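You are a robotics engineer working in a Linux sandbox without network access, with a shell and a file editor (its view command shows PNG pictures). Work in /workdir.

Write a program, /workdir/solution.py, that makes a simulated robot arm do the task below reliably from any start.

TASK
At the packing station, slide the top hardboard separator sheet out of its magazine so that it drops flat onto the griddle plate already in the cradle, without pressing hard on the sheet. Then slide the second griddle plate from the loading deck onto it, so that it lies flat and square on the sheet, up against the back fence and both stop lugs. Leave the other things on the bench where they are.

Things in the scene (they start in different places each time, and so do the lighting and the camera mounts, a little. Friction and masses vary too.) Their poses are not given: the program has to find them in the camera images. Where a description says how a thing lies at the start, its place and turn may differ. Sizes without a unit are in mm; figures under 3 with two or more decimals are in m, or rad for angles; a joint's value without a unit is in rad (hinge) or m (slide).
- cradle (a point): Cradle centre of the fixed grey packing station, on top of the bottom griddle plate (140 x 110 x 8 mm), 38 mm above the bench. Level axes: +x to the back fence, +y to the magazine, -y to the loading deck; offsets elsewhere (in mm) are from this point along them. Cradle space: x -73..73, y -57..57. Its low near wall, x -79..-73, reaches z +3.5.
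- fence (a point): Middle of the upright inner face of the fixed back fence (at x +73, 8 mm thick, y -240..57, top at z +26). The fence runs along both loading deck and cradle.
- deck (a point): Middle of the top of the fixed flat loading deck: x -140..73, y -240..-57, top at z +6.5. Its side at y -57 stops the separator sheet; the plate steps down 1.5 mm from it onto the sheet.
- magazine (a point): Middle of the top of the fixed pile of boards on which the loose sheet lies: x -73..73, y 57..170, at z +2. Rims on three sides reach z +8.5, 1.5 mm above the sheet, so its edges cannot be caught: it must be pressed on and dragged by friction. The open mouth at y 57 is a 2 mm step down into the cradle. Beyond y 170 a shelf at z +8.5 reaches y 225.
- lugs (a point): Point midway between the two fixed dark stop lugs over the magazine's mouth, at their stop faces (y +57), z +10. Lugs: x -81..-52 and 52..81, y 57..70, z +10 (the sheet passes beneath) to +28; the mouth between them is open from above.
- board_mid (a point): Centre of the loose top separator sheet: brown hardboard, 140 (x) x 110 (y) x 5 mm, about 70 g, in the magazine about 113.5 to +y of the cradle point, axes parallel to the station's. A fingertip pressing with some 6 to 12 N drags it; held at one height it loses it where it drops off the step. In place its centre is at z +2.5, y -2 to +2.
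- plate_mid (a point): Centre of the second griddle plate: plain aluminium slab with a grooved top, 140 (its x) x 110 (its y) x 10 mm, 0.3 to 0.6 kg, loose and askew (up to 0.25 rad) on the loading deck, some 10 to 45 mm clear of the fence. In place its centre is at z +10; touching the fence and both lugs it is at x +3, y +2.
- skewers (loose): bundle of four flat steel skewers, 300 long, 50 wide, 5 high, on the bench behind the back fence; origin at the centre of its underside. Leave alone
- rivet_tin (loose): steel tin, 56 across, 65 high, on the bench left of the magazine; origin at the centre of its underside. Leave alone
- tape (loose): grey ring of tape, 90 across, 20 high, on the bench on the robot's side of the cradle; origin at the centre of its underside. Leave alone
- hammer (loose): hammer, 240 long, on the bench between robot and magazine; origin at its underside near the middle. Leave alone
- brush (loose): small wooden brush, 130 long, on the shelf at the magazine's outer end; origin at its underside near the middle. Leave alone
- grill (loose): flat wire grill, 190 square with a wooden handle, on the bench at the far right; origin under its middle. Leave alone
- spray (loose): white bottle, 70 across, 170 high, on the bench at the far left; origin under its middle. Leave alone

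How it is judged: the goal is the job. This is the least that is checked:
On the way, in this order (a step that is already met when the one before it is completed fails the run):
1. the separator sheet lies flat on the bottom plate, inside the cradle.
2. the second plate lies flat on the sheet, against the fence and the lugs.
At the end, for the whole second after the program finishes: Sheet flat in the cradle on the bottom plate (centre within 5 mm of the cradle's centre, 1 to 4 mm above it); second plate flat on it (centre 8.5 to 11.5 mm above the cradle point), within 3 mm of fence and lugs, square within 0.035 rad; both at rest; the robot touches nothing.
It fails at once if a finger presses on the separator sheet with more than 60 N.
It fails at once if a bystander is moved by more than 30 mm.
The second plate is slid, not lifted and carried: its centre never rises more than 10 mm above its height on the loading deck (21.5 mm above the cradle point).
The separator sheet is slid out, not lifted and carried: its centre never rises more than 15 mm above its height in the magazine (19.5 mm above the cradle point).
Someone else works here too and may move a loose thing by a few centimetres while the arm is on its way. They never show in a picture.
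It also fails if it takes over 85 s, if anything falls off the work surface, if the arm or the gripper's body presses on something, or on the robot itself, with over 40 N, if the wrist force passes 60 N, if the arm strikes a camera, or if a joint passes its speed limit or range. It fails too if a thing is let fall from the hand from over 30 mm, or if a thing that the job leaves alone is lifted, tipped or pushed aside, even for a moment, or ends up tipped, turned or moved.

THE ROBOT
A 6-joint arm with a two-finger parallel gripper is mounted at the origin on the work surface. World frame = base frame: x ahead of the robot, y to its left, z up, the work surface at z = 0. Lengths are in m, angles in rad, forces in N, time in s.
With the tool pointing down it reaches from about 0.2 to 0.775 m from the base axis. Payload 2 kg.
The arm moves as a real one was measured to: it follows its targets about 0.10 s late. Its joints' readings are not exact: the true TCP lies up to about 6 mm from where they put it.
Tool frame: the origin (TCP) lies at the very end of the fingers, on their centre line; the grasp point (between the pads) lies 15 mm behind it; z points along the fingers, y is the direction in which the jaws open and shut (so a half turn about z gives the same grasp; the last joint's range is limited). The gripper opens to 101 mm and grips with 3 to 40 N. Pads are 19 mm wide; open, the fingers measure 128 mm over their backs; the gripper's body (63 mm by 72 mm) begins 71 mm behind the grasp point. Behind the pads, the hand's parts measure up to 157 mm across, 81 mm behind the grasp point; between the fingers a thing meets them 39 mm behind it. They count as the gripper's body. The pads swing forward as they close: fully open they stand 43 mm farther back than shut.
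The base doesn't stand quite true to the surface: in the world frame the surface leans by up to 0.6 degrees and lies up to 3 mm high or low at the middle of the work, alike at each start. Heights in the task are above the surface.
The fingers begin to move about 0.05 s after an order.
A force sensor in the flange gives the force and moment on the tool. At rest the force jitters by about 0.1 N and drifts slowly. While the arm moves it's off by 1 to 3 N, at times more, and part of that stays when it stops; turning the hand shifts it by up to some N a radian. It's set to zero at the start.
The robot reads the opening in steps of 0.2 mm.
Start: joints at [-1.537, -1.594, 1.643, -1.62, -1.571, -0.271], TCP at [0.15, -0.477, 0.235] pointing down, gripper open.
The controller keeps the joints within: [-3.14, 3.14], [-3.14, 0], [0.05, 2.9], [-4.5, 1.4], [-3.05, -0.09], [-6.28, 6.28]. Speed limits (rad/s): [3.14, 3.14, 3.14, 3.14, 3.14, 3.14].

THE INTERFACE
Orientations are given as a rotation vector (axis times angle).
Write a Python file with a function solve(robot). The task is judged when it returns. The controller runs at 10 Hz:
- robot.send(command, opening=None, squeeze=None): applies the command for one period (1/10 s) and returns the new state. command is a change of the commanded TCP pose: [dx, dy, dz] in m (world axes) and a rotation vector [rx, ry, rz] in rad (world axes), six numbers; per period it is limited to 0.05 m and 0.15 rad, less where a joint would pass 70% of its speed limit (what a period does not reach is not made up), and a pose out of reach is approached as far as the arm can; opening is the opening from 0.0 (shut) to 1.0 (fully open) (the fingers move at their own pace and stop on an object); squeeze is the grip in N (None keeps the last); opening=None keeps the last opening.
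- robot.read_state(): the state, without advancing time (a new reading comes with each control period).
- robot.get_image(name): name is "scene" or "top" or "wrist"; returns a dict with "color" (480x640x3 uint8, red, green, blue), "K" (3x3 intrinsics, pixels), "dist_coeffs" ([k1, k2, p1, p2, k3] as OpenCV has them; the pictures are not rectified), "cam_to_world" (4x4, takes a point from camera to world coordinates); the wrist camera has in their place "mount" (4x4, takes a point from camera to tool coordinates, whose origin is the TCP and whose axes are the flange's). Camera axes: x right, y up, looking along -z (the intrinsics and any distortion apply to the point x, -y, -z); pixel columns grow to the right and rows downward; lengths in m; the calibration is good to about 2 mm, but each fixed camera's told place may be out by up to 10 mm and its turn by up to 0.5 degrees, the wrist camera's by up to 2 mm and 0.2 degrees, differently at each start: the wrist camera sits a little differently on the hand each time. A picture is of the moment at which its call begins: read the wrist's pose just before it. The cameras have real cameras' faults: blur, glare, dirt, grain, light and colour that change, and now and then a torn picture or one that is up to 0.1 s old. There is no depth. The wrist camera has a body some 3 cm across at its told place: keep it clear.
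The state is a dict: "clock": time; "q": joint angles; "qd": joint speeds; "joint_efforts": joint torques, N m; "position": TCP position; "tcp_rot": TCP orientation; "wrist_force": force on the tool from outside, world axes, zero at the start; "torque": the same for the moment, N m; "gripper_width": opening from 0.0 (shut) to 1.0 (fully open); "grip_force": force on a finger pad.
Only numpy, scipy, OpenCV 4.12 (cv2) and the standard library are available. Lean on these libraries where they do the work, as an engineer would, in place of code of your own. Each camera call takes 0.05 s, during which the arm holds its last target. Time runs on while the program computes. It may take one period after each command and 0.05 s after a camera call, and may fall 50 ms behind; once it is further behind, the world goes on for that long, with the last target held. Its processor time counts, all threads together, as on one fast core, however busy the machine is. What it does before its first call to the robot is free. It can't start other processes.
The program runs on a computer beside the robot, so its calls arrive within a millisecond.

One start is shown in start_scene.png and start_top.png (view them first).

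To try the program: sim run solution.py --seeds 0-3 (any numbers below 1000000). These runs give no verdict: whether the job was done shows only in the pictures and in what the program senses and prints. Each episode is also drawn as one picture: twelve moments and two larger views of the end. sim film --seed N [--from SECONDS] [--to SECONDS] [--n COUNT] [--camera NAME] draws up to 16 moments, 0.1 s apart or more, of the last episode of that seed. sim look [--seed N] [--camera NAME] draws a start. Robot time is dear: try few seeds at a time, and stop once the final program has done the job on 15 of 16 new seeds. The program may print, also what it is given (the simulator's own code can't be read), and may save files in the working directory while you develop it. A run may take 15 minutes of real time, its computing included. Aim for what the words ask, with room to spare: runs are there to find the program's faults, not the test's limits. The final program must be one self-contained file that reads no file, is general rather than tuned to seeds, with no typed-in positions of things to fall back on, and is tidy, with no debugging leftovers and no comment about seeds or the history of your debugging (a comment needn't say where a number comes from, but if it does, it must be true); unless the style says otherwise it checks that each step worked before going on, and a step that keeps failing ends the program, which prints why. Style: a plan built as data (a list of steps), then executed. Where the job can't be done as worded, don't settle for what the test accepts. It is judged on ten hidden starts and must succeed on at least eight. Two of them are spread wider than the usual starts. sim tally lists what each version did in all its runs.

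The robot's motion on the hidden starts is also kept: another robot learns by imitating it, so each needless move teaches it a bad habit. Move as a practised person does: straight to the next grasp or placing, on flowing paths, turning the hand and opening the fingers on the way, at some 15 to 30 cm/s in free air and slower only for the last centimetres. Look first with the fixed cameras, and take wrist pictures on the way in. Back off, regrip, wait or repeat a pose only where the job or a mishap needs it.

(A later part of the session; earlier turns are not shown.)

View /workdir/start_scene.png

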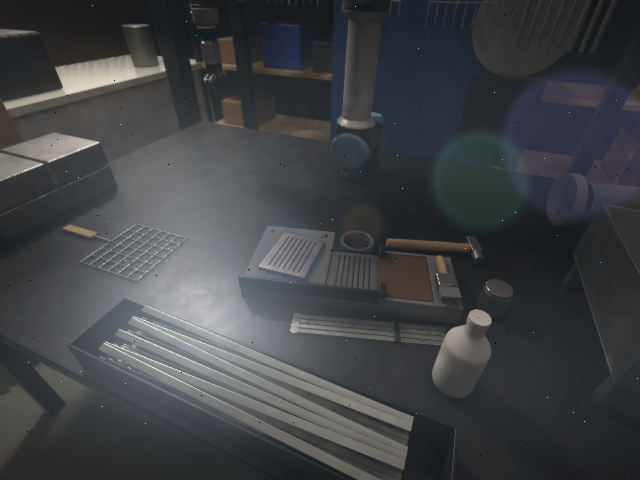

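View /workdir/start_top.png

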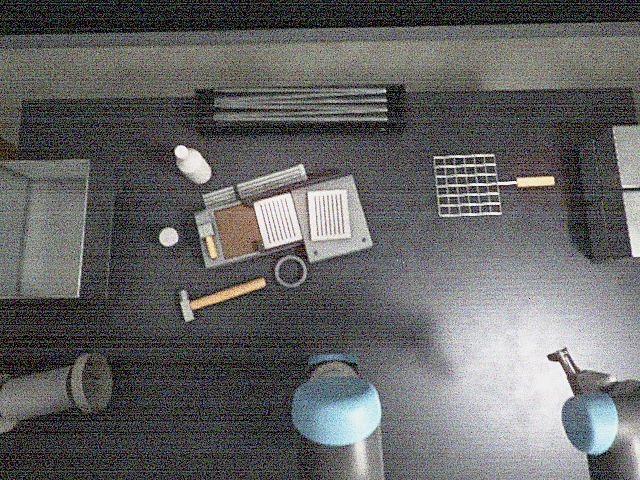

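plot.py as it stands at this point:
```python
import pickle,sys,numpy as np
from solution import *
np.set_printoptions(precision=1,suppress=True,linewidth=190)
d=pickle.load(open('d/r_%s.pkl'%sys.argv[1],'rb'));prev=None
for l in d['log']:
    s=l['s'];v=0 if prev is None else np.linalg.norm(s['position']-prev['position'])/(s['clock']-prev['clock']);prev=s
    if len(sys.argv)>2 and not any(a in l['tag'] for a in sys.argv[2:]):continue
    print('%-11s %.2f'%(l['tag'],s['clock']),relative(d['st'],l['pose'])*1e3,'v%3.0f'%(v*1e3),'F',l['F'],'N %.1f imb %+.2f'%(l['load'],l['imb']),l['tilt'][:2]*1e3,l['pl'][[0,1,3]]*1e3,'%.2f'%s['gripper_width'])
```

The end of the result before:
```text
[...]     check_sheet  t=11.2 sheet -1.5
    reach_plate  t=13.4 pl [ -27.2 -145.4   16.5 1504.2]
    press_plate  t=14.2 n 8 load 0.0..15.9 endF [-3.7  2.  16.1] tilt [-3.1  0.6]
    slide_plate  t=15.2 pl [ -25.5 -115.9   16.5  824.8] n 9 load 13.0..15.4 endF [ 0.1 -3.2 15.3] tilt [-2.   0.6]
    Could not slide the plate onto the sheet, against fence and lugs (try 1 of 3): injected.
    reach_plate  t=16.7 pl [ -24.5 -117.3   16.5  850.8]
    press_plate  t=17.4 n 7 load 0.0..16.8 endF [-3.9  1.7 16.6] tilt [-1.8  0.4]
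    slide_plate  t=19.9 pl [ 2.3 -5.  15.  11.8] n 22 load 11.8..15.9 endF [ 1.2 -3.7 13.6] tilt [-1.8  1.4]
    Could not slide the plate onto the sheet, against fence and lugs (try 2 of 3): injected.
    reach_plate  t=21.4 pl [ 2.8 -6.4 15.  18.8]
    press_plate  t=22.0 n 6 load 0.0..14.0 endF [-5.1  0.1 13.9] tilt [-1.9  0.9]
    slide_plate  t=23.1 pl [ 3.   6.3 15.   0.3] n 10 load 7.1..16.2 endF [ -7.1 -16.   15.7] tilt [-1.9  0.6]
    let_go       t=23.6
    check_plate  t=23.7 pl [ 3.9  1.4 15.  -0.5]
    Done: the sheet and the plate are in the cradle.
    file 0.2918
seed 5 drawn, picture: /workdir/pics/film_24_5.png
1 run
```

```bash
cd /workdir; python3 plot.py 0.3052 press_plate slide; python3 plot.py 0.2817 slide
```

```text
press_plate 9.78 [  -23.4  -154.5    -0.4 -1471.3] v 10 F [-3.1 -1.8  0. ] N 0.0 imb +1.00 [  9. -11.] [  -23.4  -154.5 -1471.3] 0.80
press_plate 9.88 [  -23.4  -154.5    -1.1 -1471.3] v  7 F [-3.1 -1.9 -0.1] N 0.0 imb +1.00 [  9. -11.] [  -23.4  -154.5 -1471.3] 0.80
press_plate 9.97 [  -23.4  -154.5    -1.8 -1471.3] v  7 F [-3.  -1.6 -0.2] N 0.0 imb +1.00 [  9. -11.] [  -23.4  -154.5 -1471.3] 0.80
press_plate 10.07 [  -23.4  -154.5    -2.5 -1471.3] v  6 F [-4.2 -0.5  4.3] N 4.6 imb +0.80 [  9. -11.] [  -23.4  -154.5 -1471.3] 0.80
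press_plate 10.18 [  -23.4  -154.5    -3.2 -1471.3] v  3 F [-1.8  1.8  8.5] N 8.8 imb -0.81 [  9. -11.] [  -23.4  -154.5 -1471.3] 0.80
press_plate 10.28 [  -23.4  -154.5    -3.6 -1471.3] v  2 F [-1.9  2.  10.9] N 11.1 imb -0.82 [  8.1 -11.2] [  -23.4  -154.5 -1471.3] 0.80
press_plate 10.38 [  -23.4  -154.5    -3.9 -1471.3] v  1 F [-2.1  2.2 12. ] N 12.3 imb -0.77 [  7.1 -11.5] [  -23.4  -154.5 -1471.3] 0.80
press_plate 10.47 [  -23.4  -154.5    -4.1 -1471.3] v  1 F [-2.4  2.5 12.6] N 13.1 imb -0.88 [  6.2 -11.7] [  -23.4  -154.5 -1471.3] 0.80
press_plate 10.57 [  -23.4  -154.5    -4.2 -1471.3] v  1 F [-2.5  2.6 13.2] N 13.6 imb -0.89 [  5.2 -11.9] [  -23.4  -154.5 -1471.3] 0.80
press_plate 10.68 [  -23.4  -154.5    -4.3 -1471.3] v  1 F [-2.6  2.3 13.7] N 14.0 imb -0.79 [  4.1 -12.2] [  -23.4  -154.5 -1471.3] 0.80
press_plate 10.78 [  -23.4  -154.5    -4.4 -1471.3] v  1 F [-3.   2.4 14.1] N 14.2 imb -0.87 [  3.2 -12.4] [  -23.4  -154.5 -1471.3] 0.80
press_plate 10.88 [  -23.4  -154.5    -4.5 -1471.3] v  1 F [-2.9  2.3 14.2] N 14.4 imb -0.85 [  2.2 -12.6] [  -23.4  -154.5 -1471.3] 0.80
press_plate 10.97 [  -23.4  -154.5    -4.5 -1471.3] v  0 F [-3.   2.  14.7] N 14.8 imb -0.61 [  1.2 -12.9] [  -23.4  -154.5 -1471.3] 0.80
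slide_plate 11.12 [  -23.4  -154.5    -4.6 -1471.3] v  2 F [-0.  -2.7 12.6] N 12.7 imb +0.07 [  0.5 -13. ] [  -23.7  -154.5 -1503.2] 0.80
slide_plate 11.22 [  -23.9  -152.1    -4.6 -1446.3] v 24 F [ 0.9 -3.  13.1] N 14.0 imb +0.71 [  0.5 -13. ] [  -24.2  -152.1 -1478.2] 0.80
slide_plate 11.32 [  -24.4  -148.4    -4.7 -1396.3] v 35 F [ 1.9 -3.1 13.7] N 14.4 imb +1.00 [  1.3 -12.8] [  -24.7  -148.5 -1428.2] 0.80
slide_plate 11.43 [  -24.7  -144.9    -4.8 -1321.3] v 36 F [ 1.3 -3.  14.5] N 15.3 imb +1.00 [  2.3 -12.4] [  -25.1  -144.9 -1353.2] 0.80
slide_plate 11.57 [  -24.9  -141.3    -4.9 -1231.3] v 26 F [ 1.5 -3.2 15.2] N 15.4 imb +1.00 [  3.4 -11.8] [  -26.3  -141.7 -1285.3] 0.80
slide_plate 11.68 [  -24.6  -137.7    -4.9 -1141.3] v 33 F [ 0.7 -2.1 14.4] N 15.7 imb +0.64 [  4.4 -11.2] [  -25.9  -138.2 -1195.3] 0.80
slide_plate 11.78 [  -24.5  -134.1    -4.9 -1051.3] v 36 F [ 1.2 -2.  15.2] N 15.9 imb +0.69 [  4.9 -10.8] [  -25.7  -134.7 -1105.3] 0.80
slide_plate 11.88 [ -24.4 -130.3   -4.9 -961.3] v 38 F [ 1.1 -2.3 16.2] N 16.1 imb +0.77 [  5.5 -10.3] [  -25.6  -131.1 -1015.3] 0.80
slide_plate 12.03 [ -24.4 -126.5   -4.9 -871.3] v 28 F [ 1.5 -2.4 15.7] N 16.0 imb +0.92 [ 6.  -9.7] [  -30.4  -131.4 -1060.1] 0.80
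slide_plate 12.12 [ -22.4 -122.9   -4.9 -781.3] v 36 F [ 1.3 -1.5 15.1] N 16.0 imb +0.57 [ 6.6 -8.9] [ -28.  -128.4 -970.1] 0.80
slide_plate 12.22 [ -21.5 -119.2   -4.9 -691.3] v 39 F [ 1.7 -2.5 15.3] N 16.2 imb +0.91 [ 6.9 -8.3] [ -26.5 -125.1 -880.1] 0.80
slide_plate 12.32 [ -21.1 -115.3   -4.9 -601.3] v 40 F [ 1.7 -1.7 15.5] N 16.2 imb +0.73 [ 7.4 -7.4] [ -25.5 -121.7 -790.1] 0.80
slide_plate 12.47 [ -21.1 -111.2   -4.9 -511.3] v 30 F [-0.1  0.5 16.1] N 16.5 imb +0.54 [ 7.7 -6.7] [ -32.7 -126.5 -942.9] 0.80
slide_plate 12.57 [ -18.6 -107.6   -4.9 -421.3] v 39 F [-1.4  1.  17.6] N 18.2 imb +1.00 [ 7.9 -6.1] [ -28.9 -123.9 -852.9] 0.80
slide_plate 12.68 [ -17.3 -103.8   -4.9 -331.3] v 41 F [ 0.9  0.9 15.3] N 15.9 imb +0.80 [ 8.1 -4.9] [ -26.  -120.9 -762.9] 0.80
slide_plate 12.78 [ -17.1  -99.7   -4.8 -241.3] v 40 F [ 1.9 -2.5 13. ] N 14.2 imb +0.82 [ 8.2 -4. ] [ -24.2 -117.5 -672.9] 0.80
slide_plate 12.93 [ -17.6  -95.3   -4.8 -162.9] v 31 F [ 2.1 -2.4 13.9] N 14.5 imb +0.93 [ 8.2 -3. ] [ -23.3 -113.7 -594.5] 0.80
slide_plate 13.03 [-18.4 -90.7  -4.9 -72.9] v 42 F [ 1.9 -2.2 14.2] N 14.8 imb +0.94 [ 8.1 -2. ] [ -22.4 -109.5 -504.5] 0.80
slide_plate 13.12 [-19.1 -85.9  -4.9  17.1] v 48 F [ 0.6 -3.5 14.9] N 15.0 imb +0.85 [ 8.  -0.8] [ -21.5 -105.  -414.5] 0.80
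slide_plate 13.22 [-19.6 -80.7  -5.  107.1] v 51 F [-1.6 -4.5 15.6] N 16.3 imb +1.00 [7.7 0.2] [ -20.3  -99.9 -324.5] 0.80
slide_plate 13.38 [-19.1 -75.1  -5.  197.1] v 42 F [-2.9 -3.2 16.1] N 16.9 imb +1.00 [7.3 1.3] [ -18.   -94.3 -234.5] 0.80
slide_plate 13.47 [-17.5 -68.8  -5.  287.1] v 63 F [-2.3 -2.3 14.4] N 15.2 imb +1.00 [6.8 2.4] [ -14.7  -87.8 -144.5] 0.80
slide_plate 13.57 [-15.  -61.   -5.  352.1] v 80 F [-1.1 -2.4 13. ] N 14.2 imb +1.00 [6.3 3.5] [-11.  -79.8 -79.5] 0.80
slide_plate 13.68 [-12.3 -53.   -5.  392.1] v 84 F [-0.2 -3.  12.6] N 13.7 imb +1.00 [5.7 4.5] [ -7.6 -71.6 -39.5] 0.80
slide_plate 13.82 [ -9.9 -45.   -5.1 407.9] v 61 F [-0.3 -3.8 12.6] N 13.4 imb +1.00 [5.  5.5] [ -4.8 -63.5 -23.7] 0.80
slide_plate 13.93 [ -8.1 -37.   -5.2 417.3] v 74 F [ 0.2 -3.8 12.3] N 13.2 imb +1.00 [4.4 6.5] [ -2.8 -55.5 -14.2] 0.80
slide_plate 14.03 [ -6.8 -29.   -5.3 423. ] v 81 F [ 0.2 -2.8 11.4] N 11.6 imb +1.00 [3.8 7.6] [ -1.4 -47.5  -8.5] 0.80
slide_plate 14.12 [ -5.8 -21.   -5.4 426.4] v 82 F [ 0.6 -2.3  9.5] N 9.9 imb +1.00 [3.1 8.6] [ -0.4 -39.4  -5.1] 0.80
slide_plate 14.28 [ -5.2 -13.   -5.5 428.5] v 59 F [ 0.8 -2.8  8.9] N 9.8 imb +1.00 [2.5 9.6] [  0.2 -31.4  -3.1] 0.80
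slide_plate 14.38 [ -4.9  -5.   -5.7 429.4] v 72 F [ 1.2 -2.6  9.3] N 10.2 imb +1.00 [ 1.9 10.6] [  0.5 -23.4  -2.1] 0.80
slide_plate 14.47 [ -4.6   2.7  -6.  430.1] v 71 F [ 0.6 -2.4  9.7] N 10.7 imb +1.00 [ 1.2 11.6] [  0.9 -15.8  -1.5] 0.80
slide_plate 14.57 [ -4.3   8.   -6.2 430.5] v 52 F [ 1.  -2.2 10.7] N 11.4 imb +1.00 [ 0.6 12.6] [  1.2 -10.5  -1.1] 0.80
slide_plate 14.68 [ -4.   11.7  -6.4 430.8] v 36 F [ 0.3 -2.8 11.6] N 12.2 imb +1.00 [-0.1 13.6] [ 1.5 -6.7 -0.7] 0.80
slide_plate 14.78 [ -3.6  14.3  -6.5 431. ] v 25 F [ 0.4 -2.7 12.5] N 12.9 imb +1.00 [-0.7 14.7] [ 1.9 -4.1 -0.5] 0.80
slide_plate 14.88 [ -3.4  16.2  -6.7 431.2] v 18 F [-0.5 -2.9 13.4] N 13.5 imb +1.00 [-1.4 15.7] [ 2.1 -2.3 -0.4] 0.80
slide_plate 14.97 [ -3.1  17.5  -6.8 431.3] v 13 F [-0.1 -3.2 13.3] N 13.8 imb +1.00 [-2.  16.7] [ 2.4 -1.  -0.3] 0.80
slide_plate 15.07 [ -2.9  18.7  -6.9 431.4] v 12 F [-0.3 -2.6 13.2] N 13.9 imb +1.00 [-2.7 17.7] [ 2.6  0.2 -0.2] 0.80
slide_plate 15.18 [ -2.6  19.9  -7.  431.4] v 12 F [ 0.2 -3.3 13.6] N 14.0 imb +1.00 [-3.3 18.7] [ 2.9  1.4 -0.1] 0.80
slide_plate 15.28 [ -2.4  21.1  -7.  431.5] v 12 F [-0.  -3.2 13.3] N 14.0 imb +1.00 [-4.  19.7] [ 3.1  2.6 -0.1] 0.80
slide_plate 15.38 [ -2.1  22.3  -7.1 431.5] v 12 F [-0.4 -3.4 13.5] N 14.0 imb +1.00 [-4.6 20.7] [ 3.4  3.8 -0.1] 0.80
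slide_plate 15.47 [ -1.9  23.5  -7.2 431.5] v 12 F [-0.2 -3.3 13.1] N 14.0 imb +1.00 [-5.3 21.7] [ 3.6  5.  -0. ] 0.80
slide_plate 15.57 [ -1.6  24.7  -7.3 431.5] v 12 F [ 0.1 -3.1 13.5] N 14.0 imb +1.00 [-5.9 22.7] [ 3.9  6.2 -0. ] 0.80
slide_plate 15.68 [ -1.4  25.9  -7.3 431.5] v 12 F [ 0.3 -2.7 13.2] N 13.9 imb +1.00 [-6.5 23.8] [ 4.1  7.4 -0. ] 0.80
slide_plate 15.78 [ -1.1  27.1  -7.4 431.5] v 12 F [-0.1 -2.8 13.5] N 13.9 imb +1.00 [-7.2 24.8] [ 4.4  8.6 -0. ] 0.80
slide_plate 15.88 [ -0.9  28.3  -7.5 431.6] v 12 F [ 0.4 -3.3 13.5] N 13.9 imb +1.00 [-7.8 25.8] [ 4.6  9.8 -0. ] 0.80
slide_plate 15.97 [ -0.6  29.5  -7.5 431.6] v  9 F [-0.8 -2.7 13.9] N 14.6 imb +1.00 [-8.5 26.8] [ 4.9 11.  -0. ] 0.80
slide_plate 16.07 [ -0.1  29.5  -7.6 431.6] v  4 F [-3.3 -2.1 15.8] N 16.1 imb +1.00 [-9.1 27.8] [ 5.4 11.  -0. ] 0.80
slide_plate 16.18 [  0.3  29.5  -7.7 431.6] v  3 F [-4.6 -1.5 16.2] N 16.8 imb +1.00 [-9.6 28.4] [ 5.9 11.  -0. ] 0.80
press_plate 21.12 [ -10.   -32.6   -1.9 -951.7] v  9 F [-0.6  0.2 -0.4] N 0.0 imb -0.74 [-9.6 28.4] [  -9.9  -32.6 -952.1] 0.80
press_plate 21.23 [ -10.   -32.6   -2.6 -951.7] v  6 F [-2.9  1.6  4.7] N 5.5 imb -1.00 [-9.6 28.4] [  -9.9  -32.6 -952.1] 0.80
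press_plate 21.32 [ -10.   -32.6   -3.3 -951.7] v  3 F [-4.2  1.4  9.4] N 9.5 imb -0.64 [-9.6 28.4] [  -9.9  -32.6 -952.1] 0.80
press_plate 21.43 [ -10.   -32.6   -3.7 -951.7] v  2 F [-5.6  1.7 12.1] N 12.0 imb -0.63 [-10.2  27.9] [  -9.9  -32.6 -952.1] 0.80
press_plate 21.52 [ -10.   -32.6   -3.9 -951.7] v  1 F [-5.9  2.5 13.3] N 13.3 imb -0.66 [-10.7  27.4] [  -9.9  -32.6 -952.1] 0.80
press_plate 21.62 [ -10.   -32.6   -4.1 -951.7] v  1 F [-6.   2.6 13.9] N 14.0 imb -0.60 [-11.3  26.8] [  -9.9  -32.6 -952.1] 0.80
press_plate 21.73 [ -10.   -32.6   -4.2 -951.7] v  1 F [-6.3  2.6 14.6] N 14.4 imb -0.61 [-11.9  26.3] [  -9.9  -32.6 -952.1] 0.80
press_plate 21.82 [ -10.   -32.6   -4.2 -951.7] v  0 F [-6.2  2.5 14.6] N 14.6 imb -0.56 [-12.4  25.8] [  -9.9  -32.6 -952.1] 0.80
slide_plate 21.98 [ -10.   -32.6   -4.3 -951.7] v  2 F [ 1.1  1.6 10.4] N 10.5 imb -1.00 [-12.9  25.4] [ -10.1  -32.5 -990. ] 0.80
slide_plate 22.07 [ -12.5  -32.6   -4.3 -951.7] v 25 F [3.2 0.2 9.3] N 9.7 imb -1.00 [-13.7  24.5] [ -12.6  -32.5 -990. ] 0.80
slide_plate 22.18 [ -17.5  -32.6   -4.5 -951.7] v 41 F [ 2.7 -0.2 10.7] N 10.7 imb -1.00 [-14.6  23.7] [ -17.6  -32.5 -990. ] 0.80
slide_plate 22.27 [ -20.6  -32.6   -4.8 -926.7] v 30 F [ 1.8 -1.1 11.7] N 11.8 imb -1.00 [-15.5  22.9] [ -20.8  -32.5 -965. ] 0.80
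slide_plate 22.43 [ -22.5  -32.6   -5.  -876.7] v 14 F [-0.2 -1.8 14.5] N 14.8 imb -1.00 [-16.3  22. ] [ -22.7  -31.3 -944.4] 0.80
slide_plate 22.52 [ -23.6  -32.6   -5.1 -801.7] v  9 F [-0.4 -1.3 15.8] N 15.8 imb -0.94 [-17.  21.] [ -23.9  -31.3 -869.4] 0.80
slide_plate 22.62 [ -24.3  -32.6   -5.2 -711.7] v  6 F [-1.3 -1.2 16. ] N 16.0 imb -1.00 [-17.7  20. ] [ -24.7  -31.3 -779.4] 0.80
slide_plate 22.73 [ -24.6  -32.6   -5.2 -621.7] v  4 F [-1.8 -1.6 15.1] N 15.9 imb -1.00 [-18.2  19. ] [ -25.1  -31.4 -689.4] 0.80
slide_plate 22.88 [ -24.8  -32.6   -5.2 -531.7] v  2 F [-1.  -2.3 15.3] N 15.5 imb -0.98 [-18.7  17.9] [ -24.4  -30.  -637. ] 0.80
slide_plate 22.98 [ -25.2  -32.6   -5.2 -441.7] v  3 F [-0.9 -1.5 14. ] N 15.3 imb -1.00 [-19.   16.7] [ -25.1  -30.  -547. ] 0.80
slide_plate 23.07 [ -25.1  -32.6   -5.2 -351.7] v  2 F [-1.  -2.5 15. ] N 14.9 imb -0.95 [-19.3  15.6] [ -25.2  -30.  -457. ] 0.80
slide_plate 23.18 [ -24.5  -32.6   -5.2 -261.7] v  8 F [-2.1 -2.6 14.5] N 14.6 imb -1.00 [-19.4  14.4] [ -24.8  -30.  -367. ] 0.80
slide_plate 23.32 [ -22.9  -32.6   -5.3 -171.7] v 10 F [-1.2 -2.  13.9] N 14.7 imb -1.00 [-19.5  13.2] [ -21.9  -27.8 -317.9] 0.80
slide_plate 23.43 [-21.6 -32.6  -5.3 -81.7] v 16 F [-2.  -2.  14.3] N 14.9 imb -1.00 [-19.4  12. ] [ -21.   -27.7 -227.9] 0.80
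slide_plate 23.52 [-18.6 -32.6  -5.4   8.3] v 30 F [-2.  -1.7 15.2] N 15.1 imb -0.76 [-19.2  10.8] [ -18.5  -27.7 -137.9] 0.80
slide_plate 23.62 [-14.5 -32.6  -5.4  73.3] v 40 F [-2.8 -1.2 14.9] N 15.5 imb -0.83 [-19.1   9.9] [-14.7 -27.7 -72.9] 0.80
slide_plate 23.77 [-10.1 -32.6  -5.4 113.3] v 27 F [-2.4 -1.2 14.4] N 15.2 imb -0.83 [-18.8   9. ] [ -10.8  -24.8 -102.4] 0.80
slide_plate 23.88 [ -8.1 -32.6  -5.4 154.2] v 20 F [-2.7 -1.2 14.6] N 15.1 imb -0.91 [-18.5   8. ] [ -9.1 -24.8 -61.4] 0.80
slide_plate 23.98 [ -5.7 -32.6  -5.5 178.8] v 23 F [-3.  -0.6 14.5] N 15.3 imb -0.81 [-18.2   7. ] [ -6.8 -24.8 -36.8] 0.80
slide_plate 24.07 [ -3.5 -32.6  -5.5 193.5] v 21 F [-3.3 -1.2 14.5] N 15.5 imb -0.82 [-17.9   6.1] [ -4.7 -24.9 -22.1] 0.80
slide_plate 24.23 [ -1.6 -32.6  -5.5 202.4] v 13 F [-3.7 -0.4 14.3] N 15.5 imb -0.79 [-17.5   5.1] [ -2.9 -25.1  -9.5] 0.80
slide_plate 24.32 [ -0.2 -32.6  -5.6 206.2] v 12 F [-3.3 -0.1 14.8] N 15.3 imb -0.65 [-17.2   4.2] [ -1.4 -25.1  -5.7] 0.80
slide_plate 24.43 [  0.9 -32.6  -5.6 208.5] v 11 F [-2.1 -2.6 13.1] N 13.8 imb -0.75 [-17.    3.5] [ -0.5 -25.1  -3.4] 0.80
slide_plate 24.52 [  1.8 -30.1  -5.6 209.8] v 28 F [-0.1 -3.5 11.4] N 12.4 imb -0.87 [-16.7   2.7] [  0.4 -22.6  -2.1] 0.80
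slide_plate 24.68 [  1.9 -25.1  -5.7 210.5] v 36 F [-0.6 -3.6 12.2] N 12.5 imb -0.99 [-16.3   1.7] [ -1.4 -18.4  13.8] 0.80
slide_plate 24.77 [  2.1 -18.9  -5.8 206.3] v 51 F [-0.2 -2.7 12.3] N 12.6 imb -0.76 [-15.9   0.6] [ -1.2 -12.3   9.7] 0.80
slide_plate 24.88 [  2.3 -14.6  -5.9 203.4] v 42 F [-0.7 -2.6 12. ] N 13.0 imb -0.86 [-15.6  -0.3] [-0.9 -8.   6.8] 0.80
slide_plate 24.98 [  2.6 -11.6  -6.1 201.4] v 29 F [-1.2 -3.  13.5] N 14.0 imb -0.68 [-15.3  -1.3] [-0.7 -5.   4.7] 0.80
slide_plate 25.07 [  2.8  -9.5  -6.2 200. ] v 20 F [-2.2 -3.6 14.9] N 15.6 imb -0.12 [-15.  -2.] [-0.5 -2.9  3.3] 0.80
slide_plate 25.18 [  2.9  -8.1  -6.2 199. ] v 14 F [-2.1 -3.7 15.8] N 16.3 imb +0.43 [-14.9  -2.2] [-0.3 -1.4  2.3] 0.80
slide_plate 25.27 [  3.   -6.9  -6.2 198.3] v 12 F [-2.4 -3.9 15.2] N 15.6 imb +0.41 [-15.1  -1.7] [-0.2 -0.2  1.6] 0.80
slide_plate 25.38 [  3.1  -5.7  -6.2 197.8] v  8 F [-1.5 -7.9 11.3] N 11.8 imb +0.37 [-15.3  -1.2] [-0.1  1.   1.1] 0.80
slide_plate 25.48 [  3.2  -4.5  -6.3 197.4] v  8 F [-3.5 -9.3 11.2] N 11.7 imb -0.44 [-15.4  -0.8] [-0.   2.2  0.8] 0.80
slide_plate 25.57 [  3.6  -4.5  -6.4 197.2] v  4 F [-3.9 -8.8 12.2] N 12.8 imb -0.54 [-15.2  -1.3] [0.4 2.2 0.6] 0.80
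slide_plate 25.68 [  3.9  -4.5  -6.6 197. ] v  3 F [-4.  -8.3 13.4] N 13.8 imb -0.47 [-15.   -1.9] [0.7 2.2 0.4] 0.80
slide_plate 25.77 [  4.1  -4.5  -6.7 196.9] v  3 F [-3.8 -7.7 13.4] N 14.0 imb -0.55 [-14.8  -2.5] [0.9 2.2 0.3] 0.80
slide_plate 25.88 [  4.3  -4.5  -6.8 196.8] v  2 F [-4.5 -7.4 14. ] N 14.6 imb -0.67 [-14.6  -3.1] [1.1 2.2 0.2] 0.80
slide_plate 11.47 [  -4.1 -156.3   -5.  1414.6] v  3 F [ 1.4 -2.  10.4] N 10.1 imb +1.00 [-0.3 -8.9] [  -4.4 -156.1 1454.8] 0.80
slide_plate 11.57 [  -5.9 -154.6   -5.1 1389.6] v 28 F [ 2.3 -2.9  9.9] N 10.4 imb +0.73 [-1.5 -8.7] [  -6.3 -154.4 1429.8] 0.80
slide_plate 11.67 [  -9.6 -151.2   -5.3 1339.6] v 49 F [ 3.6 -3.1 12. ] N 12.2 imb +0.81 [-2.2 -8.5] [  -9.9 -151.  1379.8] 0.80
slide_plate 11.77 [ -14.6 -146.8   -5.5 1264.6] v 61 F [ 3.8 -2.8 13.6] N 13.9 imb +1.00 [-2.9 -8.2] [ -14.9 -146.6 1304.8] 0.80
slide_plate 11.92 [ -18.9 -142.7   -5.6 1174.6] v 41 F [ 3.4 -3.9 14.7] N 14.9 imb +0.89 [-3.9 -7.7] [ -18.6 -142.7 1203.1] 0.80
slide_plate 12.02 [ -21.7 -138.5   -5.7 1084.6] v 43 F [ 1.7 -4.3 16.4] N 16.6 imb +0.71 [-4.7 -7.2] [ -21.4 -138.6 1113.1] 0.80
slide_plate 12.12 [ -23.3 -134.5   -5.8  994.6] v 44 F [ 1.  -4.7 16.9] N 17.3 imb +0.65 [-5.3 -6.7] [ -23.  -134.5 1023.1] 0.80
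slide_plate 12.22 [ -24.3 -130.4   -5.7  904.6] v 42 F [ 0.8 -4.4 16.9] N 17.2 imb +0.78 [-5.8 -6.3] [ -24.  -130.5  933.1] 0.80
slide_plate 12.37 [ -24.9 -126.3   -5.7  814.6] v 31 F [ 1.2 -5.4 16.9] N 17.0 imb +0.73 [-6.4 -5.7] [ -24.8 -126.1  849.7] 0.80
slide_plate 12.47 [ -25.2 -122.1   -5.7  724.6] v 38 F [ 0.7 -4.3 16. ] N 16.6 imb +0.84 [-6.9 -5. ] [ -25.1 -121.9  759.7] 0.80
slide_plate 12.57 [ -25.4 -117.9   -5.6  634.6] v 43 F [-0.  -4.2 15.6] N 16.1 imb +0.66 [-7.4 -4.3] [ -25.2 -117.7  669.7] 0.80
slide_plate 12.67 [ -25.5 -113.5   -5.6  544.6] v 44 F [-0.8 -4.9 15.3] N 15.8 imb +0.27 [-7.7 -3.6] [ -25.3 -113.4  579.7] 0.80
slide_plate 12.82 [ -25.4 -109.1   -5.6  454.6] v 33 F [-1.2 -4.3 15.8] N 16.2 imb +0.36 [-7.8 -3.4] [ -25.5 -109.1  491. ] 0.80
slide_plate 12.92 [ -24.9 -104.5   -5.6  364.6] v 43 F [-0.9 -4.7 16.2] N 16.4 imb +0.63 [-8. -3.] [ -25.  -104.5  401. ] 0.80
slide_plate 13.02 [-23.9 -99.6  -5.6 274.6] v 50 F [-0.9 -4.4 15.3] N 16.5 imb +0.92 [-8.1 -2.3] [-23.9 -99.6 311. ] 0.80
slide_plate 13.12 [-21.6 -94.5  -5.6 184.6] v 58 F [-1.5 -3.7 14.8] N 15.0 imb +0.89 [-8.2 -1.3] [-21.6 -94.5 221. ] 0.80
slide_plate 13.27 [-18.3 -88.7  -5.6  96.2] v 51 F [-2.5 -4.2 13.6] N 14.5 imb +0.37 [-8.3 -0.3] [-18.3 -88.8 133.5] 0.80
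slide_plate 13.37 [-14.1 -81.7  -5.6  32.8] v 77 F [-2.  -3.8 13.2] N 13.6 imb +0.25 [-8.3  0.2] [-14.1 -81.8  70.1] 0.80
slide_plate 13.47 [ -9.9 -73.7  -5.6  -5.6] v 88 F [-1.8 -3.5 13.4] N 13.8 imb +0.21 [-8.2  0.5] [ -9.9 -73.8  31.7] 0.80
slide_plate 13.57 [ -6.2 -65.7  -5.7 -19. ] v 87 F [-1.2 -3.5 13.7] N 13.8 imb +0.13 [-8.2  0.7] [ -6.3 -65.8  18.3] 0.80
slide_plate 13.72 [ -3.7 -57.7  -5.8 -26.3] v 62 F [-0.5 -3.7 11.7] N 12.5 imb -0.47 [-8.2  0.9] [ -3.7 -57.9  10.3] 0.80
slide_plate 13.82 [ -1.9 -49.7  -5.9 -30.4] v 75 F [ 0.  -2.  10.8] N 10.6 imb -0.61 [-8.3  0.3] [ -1.9 -49.9   6.2] 0.80
slide_plate 13.92 [ -0.7 -41.7  -6.  -32.9] v 80 F [-0.2 -2.8 10. ] N 10.7 imb -0.60 [-8.3 -0.4] [ -0.7 -41.9   3.7] 0.80
slide_plate 14.02 [  0.1 -33.7  -6.2 -34.4] v 80 F [ 0.2 -3.1 11.2] N 11.9 imb +0.05 [-8.4 -1.1] [  0.  -33.9   2.2] 0.80
slide_plate 14.17 [  0.6 -25.7  -6.4 -35.3] v 57 F [-6.4 -5.7 19. ] N 18.6 imb +0.50 [-8.4 -1.1] [  0.5 -26.    0.5] 0.80
slide_plate 14.27 [  0.8 -17.7  -6.6 -35.4] v 68 F [-6.9 -5.3 16.9] N 17.4 imb +0.34 [-8.3 -0.5] [  0.8 -18.    0.3] 0.80
slide_plate 14.37 [  0.6 -11.7  -6.5 -35.5] v 59 F [-3.3 -3.7 12.8] N 12.6 imb +0.17 [-8.3 -0.1] [  0.6 -12.    0.2] 0.80
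slide_plate 14.47 [  0.4  -7.4  -6.4 -35.6] v 42 F [-2.3 -3.1 11.2] N 11.6 imb -0.13 [-8.3  0.1] [ 0.3 -7.8  0.2] 0.80
slide_plate 14.57 [  0.4  -4.5  -6.5 -35.7] v 28 F [-3.4 -3.9 14. ] N 14.2 imb +0.02 [-8.3 -0. ] [ 0.4 -4.9  0.1] 0.80
slide_plate 14.67 [  0.5  -2.4  -6.7 -35.7] v 19 F [-4.4 -4.6 15.5] N 15.5 imb -0.01 [-8.3  0. ] [ 0.4 -2.8  0.1] 0.80
slide_plate 14.77 [  0.5  -1.   -6.8 -35.7] v 16 F [-1.8 -2.9  9.8] N 9.8 imb -0.36 [-8.3 -0. ] [ 0.4 -1.4  0.1] 0.80
slide_plate 14.87 [  0.4   0.2  -6.8 -35.7] v 15 F [-0.7 -4.3  7.8] N 7.7 imb +0.03 [-8.3 -0.4] [ 0.4 -0.2  0. ] 0.80
slide_plate 14.97 [  0.6   1.4  -7.  -35.7] v  7 F [-1.4 -8.4 11.9] N 12.1 imb +0.64 [-8.3 -0.4] [0.5 1.  0. ] 0.80
slide_plate 15.07 [  0.8   2.6  -7.3 -35.8] v  6 F [ -3.9 -10.4  16.9] N 17.0 imb +0.78 [-8.2  0.4] [0.7 2.2 0. ] 0.80
slide_plate 15.17 [  1.2   2.6  -7.5 -35.8] v  4 F [-7.1 -8.2 18.6] N 19.0 imb +0.45 [-8.2  1.3] [1.2 2.2 0. ] 0.80
```

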